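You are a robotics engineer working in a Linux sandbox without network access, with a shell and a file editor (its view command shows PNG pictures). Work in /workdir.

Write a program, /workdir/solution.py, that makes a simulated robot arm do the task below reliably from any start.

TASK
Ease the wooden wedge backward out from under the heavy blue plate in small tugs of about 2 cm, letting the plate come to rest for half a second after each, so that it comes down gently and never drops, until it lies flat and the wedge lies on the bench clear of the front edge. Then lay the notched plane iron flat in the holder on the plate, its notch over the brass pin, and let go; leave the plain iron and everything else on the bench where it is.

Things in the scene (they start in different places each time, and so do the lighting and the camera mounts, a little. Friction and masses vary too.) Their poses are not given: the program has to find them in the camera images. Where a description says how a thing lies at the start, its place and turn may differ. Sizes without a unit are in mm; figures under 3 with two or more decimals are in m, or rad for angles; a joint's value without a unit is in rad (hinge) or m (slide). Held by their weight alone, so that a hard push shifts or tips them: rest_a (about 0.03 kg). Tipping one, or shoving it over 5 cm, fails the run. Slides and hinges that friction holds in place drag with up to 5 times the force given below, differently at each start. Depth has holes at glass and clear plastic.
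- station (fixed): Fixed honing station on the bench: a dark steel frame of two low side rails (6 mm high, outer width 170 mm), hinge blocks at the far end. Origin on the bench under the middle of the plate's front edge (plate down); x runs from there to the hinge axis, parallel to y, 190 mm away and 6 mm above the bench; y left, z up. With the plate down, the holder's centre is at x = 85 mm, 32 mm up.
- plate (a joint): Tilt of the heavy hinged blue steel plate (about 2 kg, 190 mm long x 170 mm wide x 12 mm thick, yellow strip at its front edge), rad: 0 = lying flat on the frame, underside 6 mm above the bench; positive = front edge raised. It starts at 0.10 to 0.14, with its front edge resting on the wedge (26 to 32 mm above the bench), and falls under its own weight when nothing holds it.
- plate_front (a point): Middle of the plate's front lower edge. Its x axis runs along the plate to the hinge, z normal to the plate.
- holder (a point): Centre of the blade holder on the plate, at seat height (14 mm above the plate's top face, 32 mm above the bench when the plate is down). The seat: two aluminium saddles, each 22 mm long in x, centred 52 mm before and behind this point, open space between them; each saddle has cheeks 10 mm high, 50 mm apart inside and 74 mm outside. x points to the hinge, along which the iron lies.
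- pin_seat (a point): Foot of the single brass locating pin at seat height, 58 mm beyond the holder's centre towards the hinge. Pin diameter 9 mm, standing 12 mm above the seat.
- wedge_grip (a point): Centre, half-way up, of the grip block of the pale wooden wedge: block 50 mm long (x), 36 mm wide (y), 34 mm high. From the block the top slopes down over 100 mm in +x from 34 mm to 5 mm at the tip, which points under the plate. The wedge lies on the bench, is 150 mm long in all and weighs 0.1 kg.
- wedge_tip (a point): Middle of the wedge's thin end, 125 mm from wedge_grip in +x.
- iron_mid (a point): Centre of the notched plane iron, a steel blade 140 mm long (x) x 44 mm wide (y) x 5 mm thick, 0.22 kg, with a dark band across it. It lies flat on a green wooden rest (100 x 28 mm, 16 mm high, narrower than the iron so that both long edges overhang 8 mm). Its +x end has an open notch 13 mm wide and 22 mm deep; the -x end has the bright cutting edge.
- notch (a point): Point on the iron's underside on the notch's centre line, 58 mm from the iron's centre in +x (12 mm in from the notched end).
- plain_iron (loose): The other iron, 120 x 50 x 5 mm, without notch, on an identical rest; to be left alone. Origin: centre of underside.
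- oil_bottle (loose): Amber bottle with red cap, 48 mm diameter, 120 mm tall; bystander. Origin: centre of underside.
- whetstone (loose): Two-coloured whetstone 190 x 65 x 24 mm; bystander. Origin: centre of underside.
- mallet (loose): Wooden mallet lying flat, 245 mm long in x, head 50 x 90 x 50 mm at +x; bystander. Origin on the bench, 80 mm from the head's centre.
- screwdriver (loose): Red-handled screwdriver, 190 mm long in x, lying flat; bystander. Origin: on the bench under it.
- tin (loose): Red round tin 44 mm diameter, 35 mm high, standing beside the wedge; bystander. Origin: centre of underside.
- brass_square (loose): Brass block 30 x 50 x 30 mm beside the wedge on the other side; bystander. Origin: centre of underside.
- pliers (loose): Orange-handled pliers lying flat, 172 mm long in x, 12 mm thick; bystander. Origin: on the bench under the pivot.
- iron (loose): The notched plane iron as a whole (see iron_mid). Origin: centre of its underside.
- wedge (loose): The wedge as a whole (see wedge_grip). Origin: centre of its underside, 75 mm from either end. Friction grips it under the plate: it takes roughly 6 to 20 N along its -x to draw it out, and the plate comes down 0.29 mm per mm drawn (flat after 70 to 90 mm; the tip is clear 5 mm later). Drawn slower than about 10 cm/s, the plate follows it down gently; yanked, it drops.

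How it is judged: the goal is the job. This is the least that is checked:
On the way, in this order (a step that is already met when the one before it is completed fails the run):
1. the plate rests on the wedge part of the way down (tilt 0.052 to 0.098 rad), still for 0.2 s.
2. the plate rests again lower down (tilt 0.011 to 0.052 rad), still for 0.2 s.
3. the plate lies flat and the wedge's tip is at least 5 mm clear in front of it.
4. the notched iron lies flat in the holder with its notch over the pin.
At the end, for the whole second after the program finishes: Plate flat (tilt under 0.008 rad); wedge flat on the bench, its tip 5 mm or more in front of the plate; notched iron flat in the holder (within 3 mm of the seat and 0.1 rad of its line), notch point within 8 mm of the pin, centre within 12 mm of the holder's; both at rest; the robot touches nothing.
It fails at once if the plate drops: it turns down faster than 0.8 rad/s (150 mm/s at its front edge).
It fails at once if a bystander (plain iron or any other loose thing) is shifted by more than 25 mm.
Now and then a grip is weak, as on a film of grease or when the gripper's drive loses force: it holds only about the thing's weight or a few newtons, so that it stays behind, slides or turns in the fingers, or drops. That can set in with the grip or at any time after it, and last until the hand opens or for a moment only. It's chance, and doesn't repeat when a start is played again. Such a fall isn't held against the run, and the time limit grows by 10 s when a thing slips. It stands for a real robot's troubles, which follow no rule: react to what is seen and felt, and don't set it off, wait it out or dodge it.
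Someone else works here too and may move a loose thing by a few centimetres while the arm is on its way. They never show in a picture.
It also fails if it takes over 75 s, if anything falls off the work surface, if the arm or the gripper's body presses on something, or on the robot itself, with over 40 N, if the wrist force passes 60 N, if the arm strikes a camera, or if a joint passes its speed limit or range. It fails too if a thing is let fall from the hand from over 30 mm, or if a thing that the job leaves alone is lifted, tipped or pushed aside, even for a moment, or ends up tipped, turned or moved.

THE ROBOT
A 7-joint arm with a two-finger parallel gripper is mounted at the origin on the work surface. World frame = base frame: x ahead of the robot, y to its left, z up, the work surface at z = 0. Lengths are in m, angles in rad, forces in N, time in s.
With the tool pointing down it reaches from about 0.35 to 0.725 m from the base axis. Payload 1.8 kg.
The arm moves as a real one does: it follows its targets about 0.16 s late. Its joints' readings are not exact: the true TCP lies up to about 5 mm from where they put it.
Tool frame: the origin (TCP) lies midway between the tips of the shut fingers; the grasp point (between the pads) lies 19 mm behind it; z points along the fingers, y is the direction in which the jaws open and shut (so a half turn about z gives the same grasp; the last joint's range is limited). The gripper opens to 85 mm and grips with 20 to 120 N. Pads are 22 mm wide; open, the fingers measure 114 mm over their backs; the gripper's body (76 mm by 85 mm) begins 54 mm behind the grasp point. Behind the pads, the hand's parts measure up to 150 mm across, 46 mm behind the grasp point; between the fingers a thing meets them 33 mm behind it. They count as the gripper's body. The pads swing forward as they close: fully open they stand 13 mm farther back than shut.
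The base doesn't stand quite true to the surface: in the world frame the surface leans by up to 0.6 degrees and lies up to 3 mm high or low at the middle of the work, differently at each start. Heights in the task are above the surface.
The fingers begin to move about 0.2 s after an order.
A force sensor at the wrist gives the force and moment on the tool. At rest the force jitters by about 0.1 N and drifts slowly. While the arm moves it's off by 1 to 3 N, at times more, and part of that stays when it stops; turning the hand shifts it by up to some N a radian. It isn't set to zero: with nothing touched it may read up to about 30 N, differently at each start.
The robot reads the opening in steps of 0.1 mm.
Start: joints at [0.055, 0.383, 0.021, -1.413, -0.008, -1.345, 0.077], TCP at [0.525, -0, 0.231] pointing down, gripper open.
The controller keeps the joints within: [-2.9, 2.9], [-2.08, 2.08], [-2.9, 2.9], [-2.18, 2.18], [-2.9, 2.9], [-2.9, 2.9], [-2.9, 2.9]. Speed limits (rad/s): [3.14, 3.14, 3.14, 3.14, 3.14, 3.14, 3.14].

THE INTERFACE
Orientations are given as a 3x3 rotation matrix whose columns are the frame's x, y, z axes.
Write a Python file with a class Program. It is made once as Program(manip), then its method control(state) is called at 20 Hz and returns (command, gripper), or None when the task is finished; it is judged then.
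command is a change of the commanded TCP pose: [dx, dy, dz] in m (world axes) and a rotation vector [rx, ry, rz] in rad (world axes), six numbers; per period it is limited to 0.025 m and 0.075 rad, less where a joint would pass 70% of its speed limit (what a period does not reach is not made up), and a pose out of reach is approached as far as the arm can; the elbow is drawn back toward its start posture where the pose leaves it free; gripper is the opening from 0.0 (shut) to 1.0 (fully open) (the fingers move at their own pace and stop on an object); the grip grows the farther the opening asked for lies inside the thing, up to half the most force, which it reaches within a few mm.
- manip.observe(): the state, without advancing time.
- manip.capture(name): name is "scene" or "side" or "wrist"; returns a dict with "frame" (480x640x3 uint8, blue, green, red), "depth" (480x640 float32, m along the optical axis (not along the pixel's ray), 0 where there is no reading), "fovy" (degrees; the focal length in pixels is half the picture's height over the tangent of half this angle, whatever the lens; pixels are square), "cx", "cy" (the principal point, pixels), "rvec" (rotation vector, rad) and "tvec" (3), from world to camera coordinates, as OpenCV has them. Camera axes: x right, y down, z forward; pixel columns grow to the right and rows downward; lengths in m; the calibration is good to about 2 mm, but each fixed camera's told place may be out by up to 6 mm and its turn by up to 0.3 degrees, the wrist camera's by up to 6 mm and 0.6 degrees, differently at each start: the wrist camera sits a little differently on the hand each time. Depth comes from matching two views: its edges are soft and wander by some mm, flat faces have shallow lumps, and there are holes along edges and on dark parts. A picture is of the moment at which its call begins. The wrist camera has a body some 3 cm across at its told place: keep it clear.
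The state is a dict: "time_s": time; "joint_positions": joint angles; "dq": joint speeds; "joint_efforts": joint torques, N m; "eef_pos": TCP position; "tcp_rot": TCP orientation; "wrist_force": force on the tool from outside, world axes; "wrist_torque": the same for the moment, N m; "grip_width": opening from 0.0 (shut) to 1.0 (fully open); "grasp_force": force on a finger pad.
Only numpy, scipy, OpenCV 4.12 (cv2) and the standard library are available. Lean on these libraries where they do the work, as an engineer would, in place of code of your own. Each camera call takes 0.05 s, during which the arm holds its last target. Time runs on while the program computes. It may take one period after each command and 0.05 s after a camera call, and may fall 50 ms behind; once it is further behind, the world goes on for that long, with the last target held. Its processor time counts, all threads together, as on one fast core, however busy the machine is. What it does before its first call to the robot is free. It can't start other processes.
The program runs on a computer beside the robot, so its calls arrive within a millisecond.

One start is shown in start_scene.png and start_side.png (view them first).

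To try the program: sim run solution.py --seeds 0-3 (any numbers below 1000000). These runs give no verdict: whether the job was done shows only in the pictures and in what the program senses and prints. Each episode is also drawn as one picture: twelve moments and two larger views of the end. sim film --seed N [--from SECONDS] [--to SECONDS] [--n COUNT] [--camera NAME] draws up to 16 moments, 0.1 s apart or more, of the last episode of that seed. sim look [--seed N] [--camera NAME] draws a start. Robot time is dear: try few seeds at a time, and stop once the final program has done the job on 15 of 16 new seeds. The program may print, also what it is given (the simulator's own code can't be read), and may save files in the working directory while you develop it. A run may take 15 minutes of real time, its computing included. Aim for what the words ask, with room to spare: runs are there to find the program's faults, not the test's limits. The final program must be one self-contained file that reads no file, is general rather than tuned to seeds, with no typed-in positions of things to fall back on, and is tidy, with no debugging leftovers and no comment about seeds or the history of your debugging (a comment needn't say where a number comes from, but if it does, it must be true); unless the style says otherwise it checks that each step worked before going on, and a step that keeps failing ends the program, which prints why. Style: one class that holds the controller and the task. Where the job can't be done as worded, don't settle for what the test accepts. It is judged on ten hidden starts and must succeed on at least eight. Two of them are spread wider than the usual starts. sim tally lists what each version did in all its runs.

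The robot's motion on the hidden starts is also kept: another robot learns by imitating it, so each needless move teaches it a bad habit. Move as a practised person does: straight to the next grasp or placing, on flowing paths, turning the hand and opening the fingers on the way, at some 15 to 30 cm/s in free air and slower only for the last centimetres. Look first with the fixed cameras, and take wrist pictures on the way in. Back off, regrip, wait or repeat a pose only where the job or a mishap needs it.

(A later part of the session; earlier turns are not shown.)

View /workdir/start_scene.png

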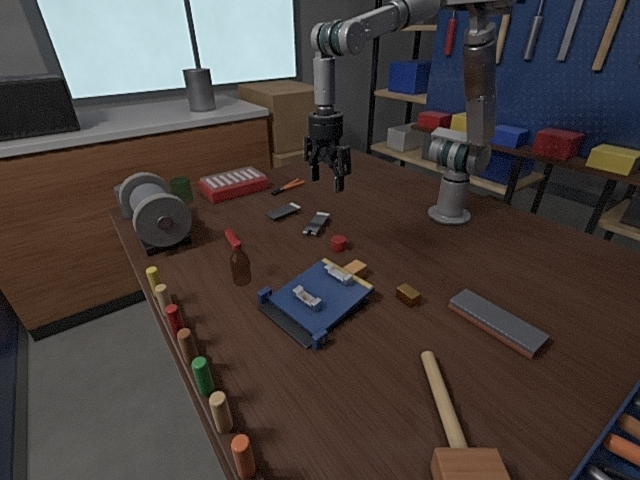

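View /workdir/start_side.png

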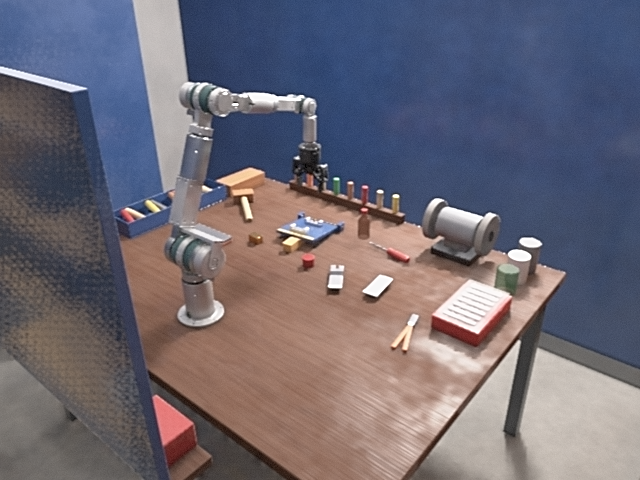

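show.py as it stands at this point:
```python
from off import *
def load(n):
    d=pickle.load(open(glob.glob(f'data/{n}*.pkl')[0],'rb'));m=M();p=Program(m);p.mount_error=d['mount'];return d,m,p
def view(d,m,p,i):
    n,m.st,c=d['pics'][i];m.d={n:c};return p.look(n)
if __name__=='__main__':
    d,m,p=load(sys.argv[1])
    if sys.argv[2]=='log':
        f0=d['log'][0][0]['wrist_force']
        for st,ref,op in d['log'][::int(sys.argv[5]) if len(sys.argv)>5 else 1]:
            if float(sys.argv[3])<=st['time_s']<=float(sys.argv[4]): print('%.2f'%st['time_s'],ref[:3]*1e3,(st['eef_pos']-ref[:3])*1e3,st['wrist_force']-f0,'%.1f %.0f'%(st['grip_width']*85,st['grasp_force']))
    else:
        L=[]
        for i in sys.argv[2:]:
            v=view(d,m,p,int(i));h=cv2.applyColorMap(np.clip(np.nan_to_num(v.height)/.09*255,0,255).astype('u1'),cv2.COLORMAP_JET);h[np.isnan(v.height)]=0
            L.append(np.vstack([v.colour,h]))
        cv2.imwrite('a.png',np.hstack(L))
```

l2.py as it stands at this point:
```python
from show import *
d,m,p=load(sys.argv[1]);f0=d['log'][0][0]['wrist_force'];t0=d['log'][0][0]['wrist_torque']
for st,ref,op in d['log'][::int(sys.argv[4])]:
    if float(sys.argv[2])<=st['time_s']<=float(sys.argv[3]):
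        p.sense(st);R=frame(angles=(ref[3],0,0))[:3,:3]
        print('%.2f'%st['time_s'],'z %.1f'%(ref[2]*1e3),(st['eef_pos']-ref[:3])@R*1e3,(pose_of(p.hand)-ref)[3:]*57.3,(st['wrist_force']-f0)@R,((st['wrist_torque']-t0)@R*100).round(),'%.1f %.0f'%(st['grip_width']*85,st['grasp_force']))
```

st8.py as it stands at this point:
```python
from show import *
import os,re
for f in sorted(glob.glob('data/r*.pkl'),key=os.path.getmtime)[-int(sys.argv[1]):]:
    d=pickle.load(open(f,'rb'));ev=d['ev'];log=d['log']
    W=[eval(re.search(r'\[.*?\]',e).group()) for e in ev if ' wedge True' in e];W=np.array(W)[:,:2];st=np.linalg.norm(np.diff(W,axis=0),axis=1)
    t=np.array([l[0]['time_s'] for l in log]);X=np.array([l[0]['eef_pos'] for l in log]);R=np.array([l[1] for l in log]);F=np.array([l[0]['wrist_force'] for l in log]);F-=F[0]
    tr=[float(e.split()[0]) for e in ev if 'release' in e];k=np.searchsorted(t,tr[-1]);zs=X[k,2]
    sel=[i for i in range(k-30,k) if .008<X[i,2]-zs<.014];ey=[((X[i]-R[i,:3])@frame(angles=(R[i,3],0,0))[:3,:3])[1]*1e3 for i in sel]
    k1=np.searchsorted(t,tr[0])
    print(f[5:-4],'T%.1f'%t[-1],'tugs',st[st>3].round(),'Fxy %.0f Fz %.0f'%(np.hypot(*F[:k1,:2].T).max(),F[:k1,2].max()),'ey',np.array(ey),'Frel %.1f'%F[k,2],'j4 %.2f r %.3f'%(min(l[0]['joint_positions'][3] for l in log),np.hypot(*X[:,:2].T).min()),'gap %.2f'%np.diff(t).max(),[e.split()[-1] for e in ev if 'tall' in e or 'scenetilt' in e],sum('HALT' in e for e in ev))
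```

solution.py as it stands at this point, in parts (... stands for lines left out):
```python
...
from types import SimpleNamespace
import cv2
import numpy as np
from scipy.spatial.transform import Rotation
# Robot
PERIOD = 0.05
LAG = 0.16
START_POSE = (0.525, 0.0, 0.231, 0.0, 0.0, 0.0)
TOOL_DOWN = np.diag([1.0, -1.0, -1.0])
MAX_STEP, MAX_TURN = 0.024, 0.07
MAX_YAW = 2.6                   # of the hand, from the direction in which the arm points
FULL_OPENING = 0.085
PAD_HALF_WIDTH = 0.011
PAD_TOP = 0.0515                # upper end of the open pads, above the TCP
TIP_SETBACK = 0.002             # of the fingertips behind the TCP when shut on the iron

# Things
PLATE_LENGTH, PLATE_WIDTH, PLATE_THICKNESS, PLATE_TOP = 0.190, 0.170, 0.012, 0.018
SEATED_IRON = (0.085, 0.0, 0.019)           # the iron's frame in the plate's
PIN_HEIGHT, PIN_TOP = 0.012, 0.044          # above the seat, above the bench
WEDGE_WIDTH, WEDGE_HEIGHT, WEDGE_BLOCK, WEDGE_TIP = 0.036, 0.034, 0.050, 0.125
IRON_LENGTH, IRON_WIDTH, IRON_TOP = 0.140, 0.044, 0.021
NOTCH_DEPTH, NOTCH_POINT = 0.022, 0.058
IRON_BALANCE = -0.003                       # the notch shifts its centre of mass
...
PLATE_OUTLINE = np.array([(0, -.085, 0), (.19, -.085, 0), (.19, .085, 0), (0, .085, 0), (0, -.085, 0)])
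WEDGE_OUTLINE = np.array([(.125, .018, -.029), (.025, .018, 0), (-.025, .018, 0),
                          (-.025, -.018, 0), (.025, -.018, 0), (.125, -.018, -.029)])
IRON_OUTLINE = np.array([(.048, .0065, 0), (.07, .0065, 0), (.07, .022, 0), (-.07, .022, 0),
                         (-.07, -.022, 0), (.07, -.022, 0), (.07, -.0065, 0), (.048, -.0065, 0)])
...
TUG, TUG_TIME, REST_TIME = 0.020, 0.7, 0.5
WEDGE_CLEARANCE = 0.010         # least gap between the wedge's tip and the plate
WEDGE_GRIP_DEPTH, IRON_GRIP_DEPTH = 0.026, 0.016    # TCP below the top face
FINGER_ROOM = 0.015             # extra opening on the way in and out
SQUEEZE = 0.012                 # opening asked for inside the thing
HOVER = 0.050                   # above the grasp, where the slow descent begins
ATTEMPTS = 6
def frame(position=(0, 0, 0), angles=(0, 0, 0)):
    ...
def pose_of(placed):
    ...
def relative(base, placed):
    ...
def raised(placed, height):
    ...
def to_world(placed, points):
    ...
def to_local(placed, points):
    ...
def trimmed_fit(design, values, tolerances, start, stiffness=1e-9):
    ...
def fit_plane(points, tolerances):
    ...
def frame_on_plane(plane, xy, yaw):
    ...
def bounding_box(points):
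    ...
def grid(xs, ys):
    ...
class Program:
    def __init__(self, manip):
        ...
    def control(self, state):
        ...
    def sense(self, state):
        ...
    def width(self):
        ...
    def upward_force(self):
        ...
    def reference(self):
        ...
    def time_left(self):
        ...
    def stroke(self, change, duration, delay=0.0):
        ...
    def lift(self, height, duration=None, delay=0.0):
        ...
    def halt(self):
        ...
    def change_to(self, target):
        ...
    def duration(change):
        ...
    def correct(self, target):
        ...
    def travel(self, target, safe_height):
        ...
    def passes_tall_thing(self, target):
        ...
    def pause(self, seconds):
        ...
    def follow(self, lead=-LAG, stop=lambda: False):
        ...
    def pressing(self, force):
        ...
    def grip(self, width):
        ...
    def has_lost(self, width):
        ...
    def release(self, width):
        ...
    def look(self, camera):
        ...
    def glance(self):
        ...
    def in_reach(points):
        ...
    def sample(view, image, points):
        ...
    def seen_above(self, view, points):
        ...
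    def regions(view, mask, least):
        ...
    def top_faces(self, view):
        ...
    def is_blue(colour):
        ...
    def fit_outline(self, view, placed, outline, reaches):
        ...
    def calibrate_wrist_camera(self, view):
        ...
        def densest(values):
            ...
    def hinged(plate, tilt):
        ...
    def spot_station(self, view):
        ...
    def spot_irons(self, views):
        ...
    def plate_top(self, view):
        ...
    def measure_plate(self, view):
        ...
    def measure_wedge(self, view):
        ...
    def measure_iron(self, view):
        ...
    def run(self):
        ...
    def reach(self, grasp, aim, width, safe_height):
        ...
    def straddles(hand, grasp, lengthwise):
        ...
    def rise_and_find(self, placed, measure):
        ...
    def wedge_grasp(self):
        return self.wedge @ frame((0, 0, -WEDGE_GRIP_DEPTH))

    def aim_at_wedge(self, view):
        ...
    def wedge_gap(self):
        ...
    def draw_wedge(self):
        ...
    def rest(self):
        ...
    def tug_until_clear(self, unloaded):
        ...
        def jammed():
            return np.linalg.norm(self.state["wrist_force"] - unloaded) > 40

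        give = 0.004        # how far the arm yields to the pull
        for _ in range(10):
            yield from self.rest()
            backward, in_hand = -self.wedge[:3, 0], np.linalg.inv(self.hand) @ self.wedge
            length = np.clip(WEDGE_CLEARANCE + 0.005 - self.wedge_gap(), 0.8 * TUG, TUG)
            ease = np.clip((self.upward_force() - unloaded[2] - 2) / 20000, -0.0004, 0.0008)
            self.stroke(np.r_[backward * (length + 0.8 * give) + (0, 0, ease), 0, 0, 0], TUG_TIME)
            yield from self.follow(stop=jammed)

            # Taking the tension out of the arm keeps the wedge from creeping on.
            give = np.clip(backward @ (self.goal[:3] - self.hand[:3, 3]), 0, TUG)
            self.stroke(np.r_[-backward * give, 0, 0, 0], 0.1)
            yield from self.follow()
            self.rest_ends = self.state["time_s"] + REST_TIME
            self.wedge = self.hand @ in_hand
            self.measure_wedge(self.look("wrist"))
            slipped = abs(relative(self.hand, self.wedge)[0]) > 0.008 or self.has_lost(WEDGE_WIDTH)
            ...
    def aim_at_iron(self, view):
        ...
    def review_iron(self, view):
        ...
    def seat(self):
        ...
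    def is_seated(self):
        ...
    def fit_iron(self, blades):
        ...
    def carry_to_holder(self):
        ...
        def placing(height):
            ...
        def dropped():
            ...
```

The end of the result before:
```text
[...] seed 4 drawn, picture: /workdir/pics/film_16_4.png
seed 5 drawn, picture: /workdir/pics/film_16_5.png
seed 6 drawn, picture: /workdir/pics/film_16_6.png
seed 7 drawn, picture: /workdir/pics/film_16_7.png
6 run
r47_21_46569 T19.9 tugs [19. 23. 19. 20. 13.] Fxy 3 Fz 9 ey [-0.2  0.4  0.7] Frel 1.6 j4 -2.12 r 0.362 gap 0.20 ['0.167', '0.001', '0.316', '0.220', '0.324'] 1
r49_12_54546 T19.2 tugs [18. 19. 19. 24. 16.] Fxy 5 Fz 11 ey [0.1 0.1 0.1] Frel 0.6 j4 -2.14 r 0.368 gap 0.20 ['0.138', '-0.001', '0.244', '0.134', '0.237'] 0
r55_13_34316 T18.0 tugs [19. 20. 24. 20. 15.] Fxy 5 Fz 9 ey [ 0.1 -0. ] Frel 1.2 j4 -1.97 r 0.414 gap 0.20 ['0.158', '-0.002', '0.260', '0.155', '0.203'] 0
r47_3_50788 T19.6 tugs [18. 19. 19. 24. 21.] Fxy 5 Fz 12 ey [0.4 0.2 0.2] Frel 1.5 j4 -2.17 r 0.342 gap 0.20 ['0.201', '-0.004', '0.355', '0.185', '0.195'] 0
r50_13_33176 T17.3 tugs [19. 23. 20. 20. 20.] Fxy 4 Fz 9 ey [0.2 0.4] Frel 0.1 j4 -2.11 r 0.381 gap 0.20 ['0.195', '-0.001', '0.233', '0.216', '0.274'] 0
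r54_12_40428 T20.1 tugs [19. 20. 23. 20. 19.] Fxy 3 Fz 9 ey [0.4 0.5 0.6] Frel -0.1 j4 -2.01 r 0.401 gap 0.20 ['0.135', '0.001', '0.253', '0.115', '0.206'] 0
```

```bash
cd /workdir; cat > kin.py <<'E'
from show import *
import itertools
S=[l[0] for f in glob.glob('data/r*.pkl') for l in pickle.load(open(f,'rb'))['log'][::6]]
Q=np.array([s['joint_positions'] for s in S]);X=np.array([s['eef_pos'] for s in S]);T=np.array([s['tcp_rot'] for s in S])
for sg in itertools.product((1,-1),repeat=2):
    R2=Rotation.from_euler('ZY',Q[:,:2]);R4=R2*Rotation.from_euler('ZY',Q[:,2:4]*sg)
    A=np.stack([np.tile([0,0,1.],(len(Q),1)),R2.as_matrix()[:,:,2],R2.as_matrix()[:,:,0]*0+(R2*Rotation.from_euler('Z',Q[:,2]*sg[0])).as_matrix()[:,:,0],R4.as_matrix()[:,:,2],R4.as_matrix()[:,:,0],T[:,:,2]],-1).reshape(-1,6)
    w=np.linalg.lstsq(A,X.ravel(),rcond=None)[0];print(sg,w*1e3,(A@w-X.ravel()).std()*1e3)
for f in glob.glob('data/r4*.pkl'):
    L=pickle.load(open(f,'rb'))['log'];l=min(L,key=lambda l:l[0]['joint_positions'][3]);print(f,l[0]['time_s'],l[0]['joint_positions'].round(2).tolist(),l[0]['eef_pos']*1e3,(L[-1][0]['eef_pos']-L[-1][1][:3])*1e3)
E
python3 kin.py; python3 l2.py r47_3 2.4 8 2; cat data/r47_21*.txt | tail -12
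```

```text
(1, 1) [-1605.5   257.2   715.6   342.9   127.4 -1569.6] 21.351195916957693
(1, -1) [-1377.5   402.5    17.1   378.9    26.8 -1352.3] 17.841220253116685
(-1, 1) [-2733.    757.6   371.6   266.4    -2.7 -2235.1] 44.20516583737893
(-1, -1) [-2544.    678.3  -149.6   266.5   -82.5 -2045.3] 42.814463025737965
data/r47_3_50788.pkl 9.9 [0.35, 0.42, -0.31, -2.17, 0.23, -0.58, -0.27] [344.4  -4.7   8. ] [ -1.3  -1.2 -12.4]
data/r47_21_46569.pkl 10.6 [0.61, 0.43, -0.1, -2.12, 0.08, -0.59, 0.0] [347.8 159.2   3.4] [ 0.4 -1.7 -7.5]
data/r49_12_54546.pkl 10.7 [0.42, 0.41, -0.11, -2.14, 0.09, -0.6, -0.02] [361.9  86.3   7.6] [ -0.7  -2.1 -11.3]
2.45 z 5.9 [3.3 0.  0.6] [ 0.1 -0.1  0. ] [ 0.2 -0.1  4.2] [23.  7. -2.] 34.7 63
2.55 z 6.0 [8.5 0.  0.6] [ 0.1 -0.1 -0. ] [0.5 0.2 7.3] [33.  8. -1.] 34.7 63
2.65 z 6.0 [14.6 -0.   0.5] [ 0.1 -0.5 -0. ] [4.  0.8 9.3] [ 42. -15.  -0.] 34.7 64
2.75 z 6.0 [16.3 -0.4  0.5] [-0.3 -0.7 -0.1] [5.3 0.4 7.9] [ 26. -28.  -4.] 34.7 64
2.85 z 6.1 [13.7 -0.8  0.5] [-0.3 -0.6 -0.2] [4.7 0.1 8.3] [ 24. -26.  -6.] 34.7 64
2.95 z 6.1 [ 9.6 -0.9  0.5] [-0.3 -0.6 -0.2] [ 4.8 -0.7  8.5] [ 23. -26.  -5.] 34.7 64
3.05 z 6.1 [ 7.  -1.   0.5] [-0.3 -0.6 -0.2] [ 5.  -0.8  8.4] [ 22. -26.  -7.] 34.7 64
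3.15 z 6.1 [ 6.1 -1.   0.5] [-0.3 -0.6 -0.2] [ 5.4 -0.6  8.4] [ 22. -26.  -5.] 34.7 64
3.25 z 6.0 [-0.1 -1.   0.5] [-0.3 -0.6 -0.2] [ 5.3 -0.7  8.2] [ 22. -27.  -6.] 34.7 64
3.35 z 6.0 [-0.2 -1.   0.5] [-0.3 -0.6 -0.2] [ 3.8 -0.9  6.9] [17. -3. -1.] 34.7 64
3.45 z 6.0 [-0.2 -1.   0.5] [-0.3 -0.3 -0.1] [ 1.1 -0.4  8.4] [22. 17. -1.] 34.7 64
3.60 z 6.0 [-0.3 -1.   0.5] [-0.4 -0.2 -0.1] [ 0.7 -0.4  8.3] [20. 12. -2.] 34.7 64
3.70 z 6.0 [-0.3 -1.   0.5] [-0.4 -0.1 -0.1] [ 0.6 -0.4  8.2] [22. 11.  1.] 34.7 64
3.80 z 6.0 [-0.3 -1.   0.5] [-0.4 -0.1 -0.1] [ 0.7 -0.4  8.2] [20. 10.  0.] 34.7 64
3.90 z 6.0 [-0.3 -1.   0.5] [-0.4 -0.1 -0.1] [ 0.6 -0.5  8.1] [21. 10.  1.] 34.7 64
4.00 z 6.0 [-0.2 -1.   0.5] [-0.4 -0.1 -0.1] [ 0.7 -0.4  8.2] [21.  9.  1.] 34.7 64
4.10 z 6.1 [ 1.4 -1.   0.5] [-0.4 -0.1 -0.1] [ 0.8 -0.6  8. ] [21.  9. -0.] 34.7 64
4.20 z 6.1 [ 5.8 -1.1  0.5] [-0.4 -0.2 -0.1] [ 0.8 -0.5  7.2] [18.  7. -0.] 34.7 64
4.30 z 6.2 [12.1 -1.1  0.3] [-0.4 -0.3 -0.1] [ 1.6 -0.2 11.2] [32. 13. -0.] 34.7 64
4.40 z 6.3 [16.9 -1.2  0.3] [-0.3 -0.6 -0.2] [ 4.9 -0.5  7.4] [ 17. -27.  -6.] 34.7 64
4.50 z 6.4 [15.6 -1.1  0.2] [-0.3 -0.6 -0.2] [4.3 0.3 8.5] [ 19. -25.  -6.] 34.7 64
4.60 z 6.4 [11.5 -1.   0.2] [-0.3 -0.6 -0.2] [ 4.9 -0.5  7.7] [ 21. -24.  -5.] 34.7 64
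4.70 z 6.4 [ 7.7 -0.9  0.2] [-0.4 -0.6 -0.2] [ 4.5 -0.7  7.7] [ 23. -24.  -5.] 34.7 64
4.80 z 6.4 [ 5.9 -0.9  0.2] [-0.4 -0.6 -0.2] [ 4.9 -0.3  7.1] [ 23. -25.  -5.] 34.7 64
4.90 z 6.4 [ 2.7 -0.9  0.2] [-0.3 -0.6 -0.2] [ 4.8 -0.4  7.1] [ 22. -24.  -5.] 34.7 64
5.00 z 6.4 [-0.1 -0.8  0.3] [-0.3 -0.6 -0.2] [ 5.  -0.4  6.8] [ 21. -26.  -6.] 34.7 64
5.10 z 6.4 [-0.1 -0.8  0.3] [-0.4 -0.4 -0.2] [ 2.5 -0.7  6.1] [19.  7. -1.] 34.7 63
5.20 z 6.4 [-0.1 -0.8  0.2] [-0.4 -0.3 -0.1] [ 1.2 -0.2  6.8] [23. 15. -0.] 34.7 64
5.35 z 6.4 [-0.1 -0.8  0.3] [-0.4 -0.2 -0.1] [ 0.8 -0.3  7. ] [22. 12. -0.] 34.7 64
5.45 z 6.4 [-0.1 -0.8  0.2] [-0.4 -0.2 -0.1] [ 0.9 -0.5  6.9] [21. 12. -1.] 34.7 64
5.55 z 6.4 [-0.1 -0.8  0.2] [-0.4 -0.2 -0.1] [ 0.8 -0.5  6.8] [21. 12.  0.] 34.7 64
5.65 z 6.4 [-0.1 -0.8  0.2] [-0.4 -0.2 -0.1] [ 0.8 -0.3  6.7] [20. 11. -0.] 34.7 64
5.75 z 6.4 [ 0.4 -0.8  0.2] [-0.4 -0.2 -0.1] [ 0.7 -0.5  6.9] [21. 11. -1.] 34.7 64
5.85 z 6.4 [ 3.4 -0.9  0.2] [-0.4 -0.2 -0.1] [ 0.8 -0.6  6.4] [20.  9. -1.] 34.7 64
5.95 z 6.5 [ 8.8 -0.9  0.2] [-0.4 -0.2 -0.1] [ 0.9 -0.3  6. ] [19. 10. -1.] 34.7 63
6.05 z 6.6 [15.2 -1.   0.1] [-0.4 -0.5 -0.2] [ 5.5 -0.2  6.1] [ 23. -34.  -5.] 34.7 64
6.15 z 6.6 [16.1 -0.9  0. ] [-0.3 -0.5 -0.2] [4.8 0.3 6.7] [ 23. -24.  -5.] 34.7 63
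6.25 z 6.7 [13.2 -0.8  0. ] [-0.3 -0.5 -0.1] [ 4.3 -0.9  6.7] [ 23. -23.  -5.] 34.7 63
6.35 z 6.7 [ 8.9 -0.7  0. ] [-0.4 -0.5 -0.1] [4.4 0.7 6.4] [ 24. -22.  -3.] 34.7 63
6.45 z 6.7 [ 6.2 -0.6  0. ] [-0.4 -0.5 -0.1] [ 4.6 -0.3  6.5] [ 24. -24.  -5.] 34.7 63
6.55 z 6.7 [ 5.2 -0.6  0. ] [-0.4 -0.5 -0.1] [ 4.7 -0.3  6.1] [ 25. -24.  -4.] 34.7 63
6.65 z 6.7 [-0.1 -0.6  0. ] [-0.4 -0.5 -0.1] [ 4.3 -0.4  6.1] [ 24. -23.  -4.] 34.7 63
6.75 z 6.7 [-0.1 -0.6  0. ] [-0.4 -0.5 -0.1] [ 3.8 -0.3  4.3] [ 19. -10.  -3.] 34.7 63
6.85 z 6.7 [-0.1 -0.6  0. ] [-0.3 -0.3 -0.1] [ 2.6 -0.9  4. ] [10. -9. -9.] 34.7 63
7.00 z 6.7 [-0.2 -0.6  0. ] [-0.3 -0.1 -0. ] [ 2.2 -0.5  2.7] [  9. -17. -13.] 34.7 63
7.10 z 6.7 [-0.2 -0.6  0. ] [-0.3 -0.1  0. ] [ 1.9 -0.4  2.2] [  9. -21. -14.] 34.7 63
7.20 z 6.7 [-0.2 -0.6  0. ] [-0.3 -0.   0. ] [ 2.1 -0.6  1.6] [  7. -24. -18.] 34.7 63
7.30 z 6.7 [-0.2 -0.6  0. ] [-0.3 -0.   0. ] [ 2.1 -0.3  1.1] [  7. -27. -16.] 34.7 63
7.40 z 6.6 [-0.2 -0.7  0. ] [-0.2 -0.   0. ] [ 1.9 -0.4  0.6] [  9. -28. -15.] 34.7 63
7.50 z 6.6 [ 1.3 -0.7  0.1] [-0.2  0.   0. ] [ 2.  -0.8 -0.2] [  3. -30. -17.] 34.7 63
7.60 z 6.6 [ 5.5 -0.9  0.1] [-0.1  0.  -0. ] [ 2.1 -1.1 -1.3] [ -4. -31. -18.] 34.7 63
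7.70 z 6.6 [11.3 -1.   0.1] [ 0.1 -0.  -0.1] [ 3.8 -0.9  0.8] [  1. -47. -14.] 34.7 63
7.80 z 6.6 [13.3 -0.3  0.1] [ 0.1 -0.1 -0. ] [ 3.3 -0.5  2.6] [ 13. -46.  -6.] 34.7 63
7.90 z 6.6 [11.2  0.4  0.1] [ 0.1 -0.  -0. ] [ 2.3 -0.9  1.9] [ 14. -48.  -4.] 34.7 63
8.00 z 6.6 [6.7 1.  0.1] [ 0.2  0.  -0. ] [ 3.  -0.4  1.8] [ 11. -47.  -6.] 34.7 63
14.40 #17 iron True [396.5, -245.4, 15.0, -50.7, 0.1, 0.5] inhand [3.2, -1.2, 4.9, -0.1, -0.0, 0.0] seat [-354.3, -386.9, -15.9, -76.3, -0.0, 0.4]
14.95 #17 grip True 41.9 62
14.95 #17 tall 0.220
17.40 #18 plate True [471.9, 220.6, 14.0, 25.5, -0.2, 0.2]
17.40 #18 iron True [532.4, 213.3, 81.9, 18.5, -0.2, 0.5] inhand [3.8, 0.3, 16.7, -0.2, -0.2, 0.2] seat [-33.2, -32.4, 48.9, -7.0, -0.0, 0.3]
17.85 #19 plate True [470.1, 220.7, 13.9, 25.4, -0.2, 0.1]
17.85 #19 iron True [546.5, 256.2, 65.0, 25.1, -0.1, 0.3] inhand [3.8, 0.2, 16.7, -0.3, -0.1, 0.2] seat [-0.6, -0.6, 31.8, -0.3, 0.1, 0.2]
18.90 #19 HALT [543.4, 255.3, 16.5, 25.7, 0.0, -0.1]
18.90 #19 release [543.4, 255.3, 16.5, 25.7, 0.0, -0.1]
19.20 #19 tall 0.324
19.90 #20 plate True [470.3, 219.9, 14.0, 25.5, -0.1, 0.1]
19.90 #20 iron True [547.0, 257.2, 33.3, 25.8, -0.2, 0.1] inhand [0.7, 1.7, -59.2, 0.5, -0.3, 0.1] seat [0.3, 0.7, 0.2, 0.3, -0.1, -0.1]
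```

```bash
cd /workdir; python3 l2.py r47_3 8.8 11.5 2;  python3 l2.py r47_3 13 14.2 3; cat > kin.py <<'E'
from show import *
from scipy.optimize import least_squares
S=[l[0] for f in glob.glob('data/r*.pkl') for l in pickle.load(open(f,'rb'))['log'][::6]]
Q=np.array([s['joint_positions'] for s in S]);X=np.array([s['eef_pos'] for s in S]);T=np.array([s['tcp_rot'] for s in S])
for sg in ((1,1),(1,-1),(-1,1),(-1,-1)):
    R2=Rotation.from_euler('ZY',Q[:,:2]);R3=R2*Rotation.from_euler('Z',Q[:,2]*sg[0]);R4=R3*Rotation.from_euler('Y',Q[:,3]*sg[1])
    R1=Rotation.from_euler('Z',Q[:,0]);R5=R4*Rotation.from_euler('Z',Q[:,4])
    A=np.stack([np.tile([0,0,1.],(len(Q),1)),R2.as_matrix()[:,:,2],R4.as_matrix()[:,:,2],T[:,:,2]],-1).reshape(-1,4)
    w=np.linalg.lstsq(A,X.ravel(),rcond=None)[0];print(sg,w*1e3,(A@w-X.ravel()).std()*1e3)
def res(p):
    W=X-T[:,:,2]*p[0]-[0,0,p[1]]; return (W**2).sum(1)-p[2]-p[3]*np.cos(Q[:,3]+p[4])
r=least_squares(res,[.35,.34,.29,.29,0]);print(r.x.round(4).tolist(),r.fun.std()*1e3)
p=r.x
for j in(-2.18,-2.15,-.9,-.5): d=np.sqrt(p[2]+p[3]*np.cos(j+p[4]));print(j,d,[round(float(np.sqrt(d*d-(z+p[0]-p[1])**2)),3) for z in(0.008,.05,.1,.2)])
print(Q.min(0),Q.max(0))
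E
python3 kin.py
```

```text
8.85 z 6.6 [-0.5  1.2  0.1] [0.3 0.1 0. ] [1.5 2.3 2.4] [ 51. -21.  31.] 34.7 63
8.95 z 6.6 [-0.5  1.2  0.1] [0.3 0.1 0.1] [1.3 2.8 2.8] [ 58. -19.  38.] 34.7 63
9.05 z 6.6 [-0.5  1.2  0.1] [0.2 0.1 0.1] [1.5 3.2 3.2] [ 66. -19.  44.] 34.7 63
9.15 z 6.6 [0.  1.2 0.2] [0.2 0.1 0.1] [1.4 3.6 3.6] [ 69. -19.  48.] 34.7 63
9.25 z 6.6 [2.5 1.2 0.1] [0.1 0.1 0.1] [1.1 4.6 3.9] [ 80. -10.  55.] 34.7 63
9.35 z 6.6 [6.6 0.6 0.1] [-0.2  0.   0.1] [1.9 4.1 0.9] [62. -9. 30.] 34.7 63
9.45 z 6.7 [ 9.2 -2.   0.3] [-0.4 -0.  -0.1] [ 2.9  1.  -2.2] [ 30. -19.   7.] 34.7 62
9.55 z 6.7 [ 7.5 -3.4  0.8] [-0.5  0.2 -0.2] [ 0.8 -0.3 -1.5] [-1.  7. -1.] 34.7 63
9.65 z 6.7 [ 4.1 -4.   1.4] [-0.6  0.3 -0.1] [ 0.6 -1.  -0.8] [-2.  6. -1.] 34.7 63
9.75 z 6.7 [ 0.8 -3.4  1.6] [-0.6  0.2 -0.1] [ 0.3 -0.6 -1.2] [-1.  8. -0.] 34.7 63
9.85 z 6.7 [-0.7 -2.5  1.5] [-0.4  0.2 -0.1] [ 0.  -0.2 -1. ] [-0.  8. -0.] 34.7 63
9.95 z 6.7 [-0.8 -1.7  1.1] [-0.3  0.1 -0. ] [ 0.  -0.1 -1.2] [ 1.  7. -1.] 34.7 63
10.05 z 6.7 [-0.7 -1.   0.8] [-0.2  0.1 -0. ] [ 0.2 -0.1 -0.6] [ 0.  7. -1.] 34.7 63
10.15 z 6.7 [-0.6 -0.5  0.5] [-0.1  0.1 -0. ] [ 0.2 -0.1 -1.1] [ 0.  6. -1.] 34.7 63
10.25 z 6.7 [-0.5 -0.3  0.4] [-0.1  0.  -0. ] [ 0.1 -0.4 -1.1] [ 1.  7. -0.] 34.7 63
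10.50 z 6.7 [-0.3 -0.1  0.2] [-0.  0. -0.] [ 0.1 -0.1 -1. ] [ 1.  8. -1.] 34.7 63
10.60 z 6.7 [-0.3 -0.1  0.2] [-0.  0. -0.] [ 0.  -0.1 -1. ] [ 0.  7. -0.] 34.7 63
10.70 z 6.7 [-0.2 -0.2  0.3] [ 0.  0. -0.] [0.5 0.2 0.2] [ 1.  5. -1.] 40.7 0
10.80 z 7.0 [-0.2 -0.1 -0.1] [-0.  0. -0.] [ 0.2 -0.1  0.2] [ 1.  4. -1.] 50.9 0
10.90 z 14.1 [-0.2 -0.1 -7.2] [-0.  0. -0.] [ 0.2 -0.1  0.1] [ 1.  4. -1.] 51.0 0
11.00 z 31.8 [ -0.4  -0.  -24.1] [-0.   0.  -0.1] [ 0.4  0.  -1. ] [ 3.  3. -1.] 51.0 0
11.10 z 54.8 [ -2.9   0.1 -38.3] [-0.1  0.4  0. ] [-1.3  0.3 -0.7] [ 1.  5. -1.] 58.9 0
11.20 z 74.1 [ -3.    1.3 -40.6] [-0.2  0.5  0. ] [0.4 0.1 0.5] [-0.  5. -1.] 58.9 0
11.30 z 83.1 [ -2.    6.2 -29.4] [0.1 0.3 0. ] [-0.6  0.   0.7] [-1.  4. -1.] 58.9 0
11.40 z 84.0 [ -1.5  14.9 -14. ] [0.5 0.2 0.2] [0.  0.  1.2] [ 7.  4. -1.] 58.9 0
11.50 z 84.0 [-1.7 22.7 -5.3] [0.8 0.2 0.1] [-0.2  0.7  0.1] [ 4.  4. -0.] 58.9 0
13.05 z 73.8 [ 0.6 27.  10.5] [ 0.7 -0.5 -0.1] [0.4 0.3 0.7] [-2. -8.  1.] 58.9 0
13.25 z 50.5 [ 0.1  7.7 24.9] [ 0.2 -0.1 -0.3] [-1.   0.3  1.6] [-7.  1.  3.] 58.9 0
13.40 z 42.2 [ 1.8  0.8 16.1] [-0.  -0.3 -0.1] [ 0.7 -0.2 -0.3] [-1. -8.  2.] 58.9 0
13.60 z 23.9 [ 1.3 -0.5 18.3] [ 0.  -0.2 -0.1] [-0.3 -1.  -0.4] [-0. -7.  2.] 58.9 0
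13.75 z 9.4 [ 1.2  0.8 19.6] [ 0.1 -0.   0. ] [ 0.4 -0.5 -0.6] [ 1. -7.  2.] 58.9 0
13.90 z -0.1 [ 2.3  2.5 14.2] [ 0.2 -0.1  0.1] [0.8 0.6 0.6] [  4. -11.   2.] 58.9 0
14.10 z -1.2 [-0.2 -0.   3. ] [ 0.   0.1 -0. ] [ 0.6 -0.4 -0.1] [-1. -6.  3.] 58.9 0
(1, 1) [-2961.4   912.6     8.1 -2214.7] 57.69098793447981
(1, -1) [-1412.2   403.8   373.5 -1354.4] 17.96863194213328
(-1, 1) [-2693.8  1026.6    71.8 -1831.7] 55.76589848264079
(-1, -1) [-2778.2   580.2   232.8 -2475. ] 45.310347707913515
[0.3156, 0.2095, 0.3211, 0.3358, 0.0388] 5.279990570163973
-2.18 0.3738456417687783 [0.356, 0.34, 0.312, 0.215]
-2.15 0.38512316752795345 [0.368, 0.352, 0.325, 0.234]
-0.9 0.7347487181292018 [0.726, 0.718, 0.705, 0.668]
-0.5 0.7885331641708642 [0.78, 0.773, 0.761, 0.727]
[-0.7  0.3 -0.4 -2.2 -0.1 -1.3 -1.2] [ 0.6  0.8  0.2 -1.2  0.3 -0.6  0.3]
```

```bash
cd /workdir; cat > probe4.py <<'E'
import numpy as np
from scipy.spatial.transform import Rotation as Ro
class Program:
    def __init__(s, m): s.g=s.run(); s.c=np.array([.525,0,.231,0])
    def mv(s,g,T):
        n=int(T/.05);p=0;d=np.array(g)-s.c
        for i in range(1,n+9):
            u=min(i/n,1);q=u**3*(10-15*u+6*u*u);e=d*(q-p);p=q;s.c=s.c+e
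            yield np.r_[e[:3],0,e[3],0],.5
        print(g,((s.st['eef_pos']-s.c[:3])*1e3).round(1),Ro.from_matrix(s.st['tcp_rot']@np.diag([1,-1,-1])).as_rotvec().round(3),s.st['joint_positions'].round(2))
    def run(s):
        yield from s.mv([.36,0,.084,0],1.2)
        yield from s.mv([.33,0,.084,0],.5)
        yield from s.mv([.31,0,.084,0],.5)
        yield from s.mv([.31,0,.012,.18],.8)
        yield from s.mv([.29,0,.012,.18],.5)
        yield from s.mv([.31,0,.012,0],.8)
        yield from s.mv([.40,0,.12,0],1)
    def control(s, st):
        s.st=st; return next(s.g,None)
E
sim run probe4.py --seeds 4
```

```text
seed 4: ran (9.35 s)
  peaks (forces smoothed over 0.04 s; joint_speed as a share of its limit): {'wrist_N': 1.22, 'joint_speed': 0.34}
  printed:
    [0.36, 0, 0.084, 0] [0.3 0.2 0.9] [ 0.    -0.001 -0.   ] [ 0.17  0.22 -0.07 -2.11  0.02 -0.81  0.08]
    [0.33, 0, 0.084, 0] [-0.1  0.1  0.3] [-0.     0.001  0.001] [ 0.28  0.18 -0.18 -2.17  0.05 -0.8   0.06]
    [0.31, 0, 0.084, 0] [0.3 0.2 0.7] [ 0.001 -0.001  0.   ] [ 0.54  0.2  -0.46 -2.17  0.12 -0.79 -0.  ]
    [0.31, 0, 0.012, 0.18] [ 0.  -0.2  0.3] [-0.     0.179  0.   ] [ 0.39  0.47 -0.36 -2.11  0.24 -0.78 -0.14]
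    [0.29, 0, 0.012, 0.18] [0.1 0.5 0.3] [-0.001  0.18   0.003] [ 0.44  0.45 -0.41 -2.16  0.27 -0.76 -0.16]
    [0.31, 0, 0.012, 0] [0.1 0.3 0.6] [ 0.001 -0.     0.   ] [ 0.73  0.55 -0.78 -2.18  0.65 -0.66 -0.51]
    [0.4, 0, 0.12, 0] [0.1 0.4 0.9] [ 0.001  0.002 -0.   ] [ 0.68  0.46 -0.77 -1.83  0.38 -1.   -0.25]
seed 4 drawn, picture: /workdir/pics/film_17_4.png
1 run
```

```bash
cd /workdir; python3 - <<'E'
s=open('solution.py').read()
def rep(a,b):
    global s
    assert s.count(a)==1,a
    s=s.replace(a,b)
rep("""        return self.wedge @ frame((0, 0, -WEDGE_GRIP_DEPTH))
""","""        \"\"\"Leans away from the robot if the pull would end too near the base for an upright hand.\"\"\"
        end = to_world(self.wedge, (self.wedge_gap() - WEDGE_CLEARANCE - TUG / 2, 0, 0))
        lean = np.clip((INNER_REACH - np.hypot(end[0], end[1])) / WRIST_TO_TCP, 0, 0.2)
        return self.wedge @ frame((0, 0, -WEDGE_GRIP_DEPTH), (0, lean, 0))
""")
rep("FULL_OPENING = 0.085\n","INNER_REACH, WRIST_TO_TCP = 0.365, 0.3\nFULL_OPENING = 0.085\n")
rep("""            give = np.clip(backward @ (self.goal[:3] - self.hand[:3, 3]), 0, TUG)
            self.stroke(np.r_[-backward * give, 0, 0, 0], 0.1)
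            yield from self.follow()
            self.rest_ends = self.state["time_s"] + REST_TIME
""","""            tension = self.goal[:2] - self.hand[:2, 3]
            give = np.clip(backward[:2] @ tension, 0, TUG)
            self.stroke(np.r_[-tension, 0, 0, 0, 0], 0.1)
            self.rest_ends = self.state["time_s"] + REST_TIME - PERIOD
            yield from self.follow(-0.1)
""")
rep("abs(relative(self.hand, self.wedge)[0]) > 0.008","abs(relative(self.wedge, self.hand)[0]) > 0.008")
rep("REST_TIME - PERIOD","REST_TIME")
open('solution.py','w').write(s)
E
cat > inject.py <<'E'

_Log = Program
class Program(_Log):
    def __init__(s,m):
        super().__init__(m); s.t_w=None; s.t_c=None; s.wdone=False; s.n_c=0; s.fired=None; s.n_t=0
    def tug_until_clear(s,u):
        s.n_t+=1
        if s.t_w is None: s.t_w=s.state['time_s']
        yield from super().tug_until_clear(u); s.wdone=True
    def carry_to_holder(s):
        s.n_c+=1; s.t_c=s.state['time_s']; s.p0=s.hand[:2,3].copy()
        yield from super().carry_to_holder(); s.t_c=None
    def seat(s):
        r=super().seat()
        if MODE=='miss' and s.t_c is not None and not any('HALT' in e for e in s.ev): r=r@frame((0,.0045,0))
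        return r
    def control(s,st):
        r=super().control(st)
        if r is None: return r
        c,g=r; t=st['time_s']
        if WEDGE and s.t_w is not None and not s.wdone and t>s.t_w+WEDGE: g=.0368/.085
        if s.t_c is not None and s.n_c==1 and MODE!='miss':
            f=1-np.linalg.norm(s.hand[:2,3]-s.seat()[:2,3])/np.linalg.norm(s.p0-s.seat()[:2,3])
            if s.fired is None and f>=MODE-1e-3: s.fired=t
            if s.fired is not None and t<s.fired+(.3 if MODE==0 else .15): g=.047/.085
        return c,g
E
mk(){ (cat solution.py devtail.py; echo "MODE=$2; WEDGE=$3"; cat inject.py) > $1.py; }
mk i1 0 1.2; mk i2 0.25 0; mk i3 "'miss'" 0; mk i4 0.8 3.9
sim run i1.py --seeds 2; sim run i2.py --seeds 3; sim run i3.py --seeds 8; sim run i4.py --seeds 9; python3 st8.py 4
```

```text
seed 2: ran (26.4 s)
  peaks (forces smoothed over 0.04 s; joint_speed as a share of its limit): {'wrist_N': 11.21, 'joint_speed': 0.26}
  printed:
    The plate is down, the wedge is clear and the notched iron is in the holder.
    r47_3_25875 end iron vs seat [-0.5, -0.4, 0.2, 0.5, -0.1, 0.0] wedge clear 21.4 grips ['34.7', '34.7', '41.9', '41.9'] misses ['#21plate']
seed 2 drawn, picture: /workdir/pics/film_18_2.png
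1 run
seed 3: ran (23.3 s)
  peaks (forces smoothed over 0.04 s; joint_speed as a share of its limit): {'wrist_N': 8.89, 'joint_speed': 0.23}
  printed:
    The plate is down, the wedge is clear and the notched iron is in the holder.
    r47_21_26641 end iron vs seat [-0.7, 0.1, 0.1, 0.1, -0.1, 0.0] wedge clear 13.4 grips ['34.7', '41.9', '40.8'] misses []
seed 3 drawn, picture: /workdir/pics/film_19_3.png
1 run
seed 8: ran (21.5 s)
  peaks (forces smoothed over 0.04 s; joint_speed as a share of its limit): {'wrist_N': 18.41, 'joint_speed': 0.31}
  printed:
    The plate is down, the wedge is clear and the notched iron is in the holder.
    r45_13_17004 end iron vs seat [0.0, -0.1, 0.2, -0.3, -0.1, 0.0] wedge clear 15.3 grips ['34.7', '41.9'] misses ['#18iron']
seed 8 drawn, picture: /workdir/pics/film_20_8.png
1 run
seed 9: ran (25.3 s)
  peaks (forces smoothed over 0.04 s; joint_speed as a share of its limit): {'wrist_N': 10.81, 'joint_speed': 0.24}
  printed:
    The plate is down, the wedge is clear and the notched iron is in the holder.
    r46_2_33172 end iron vs seat [0.2, -0.5, 0.2, 0.3, -0.1, 0.0] wedge clear 16.1 grips ['34.8', '34.7', '41.9', '41.9'] misses ['#29plate']
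seed 9 drawn, picture: /workdir/pics/film_21_9.png
1 run
r47_3_25875 T25.1 tugs [19. 16. 19. 19. 21. 17.] Fxy 6 Fz 11 ey [-0.1 -0.  -0. ] Frel 2.3 j4 -2.16 r 0.331 gap 0.20 ['0.201', '-0.001', '0.371', '0.186', '0.393', '0.397', '0.185', '0.195'] 2
r47_21_26641 T21.9 tugs [19. 23. 20. 20. 15.] Fxy 3 Fz 7 ey [-1.5 -1.4] Frel 0.6 j4 -2.13 r 0.360 gap 0.20 ['0.167', '0.003', '0.317', '0.220', '0.218', '0.218', '0.225', '0.323'] 1
r45_13_17004 T20.1 tugs [19. 20. 23. 20. 16.] Fxy 5 Fz 9 ey [-0.1 -0.1 -0.1 -0.5  0.7  2.3  3.6  4.2  3.4 -1.5 -1.1] Frel -0.0 j4 -2.15 r 0.338 gap 0.20 ['0.187', '0.343', '0.225', '0.303', '0.302'] 1
r46_2_33172 T23.9 tugs [18. 19. 20. 16. 20. 16.] Fxy 5 Fz 8 ey [-0.7 -0.9] Frel -0.6 j4 -2.16 r 0.333 gap 0.20 ['0.163', '0.007', '0.314', '0.182', '0.198', '0.200', '0.198', '0.197'] 1
```

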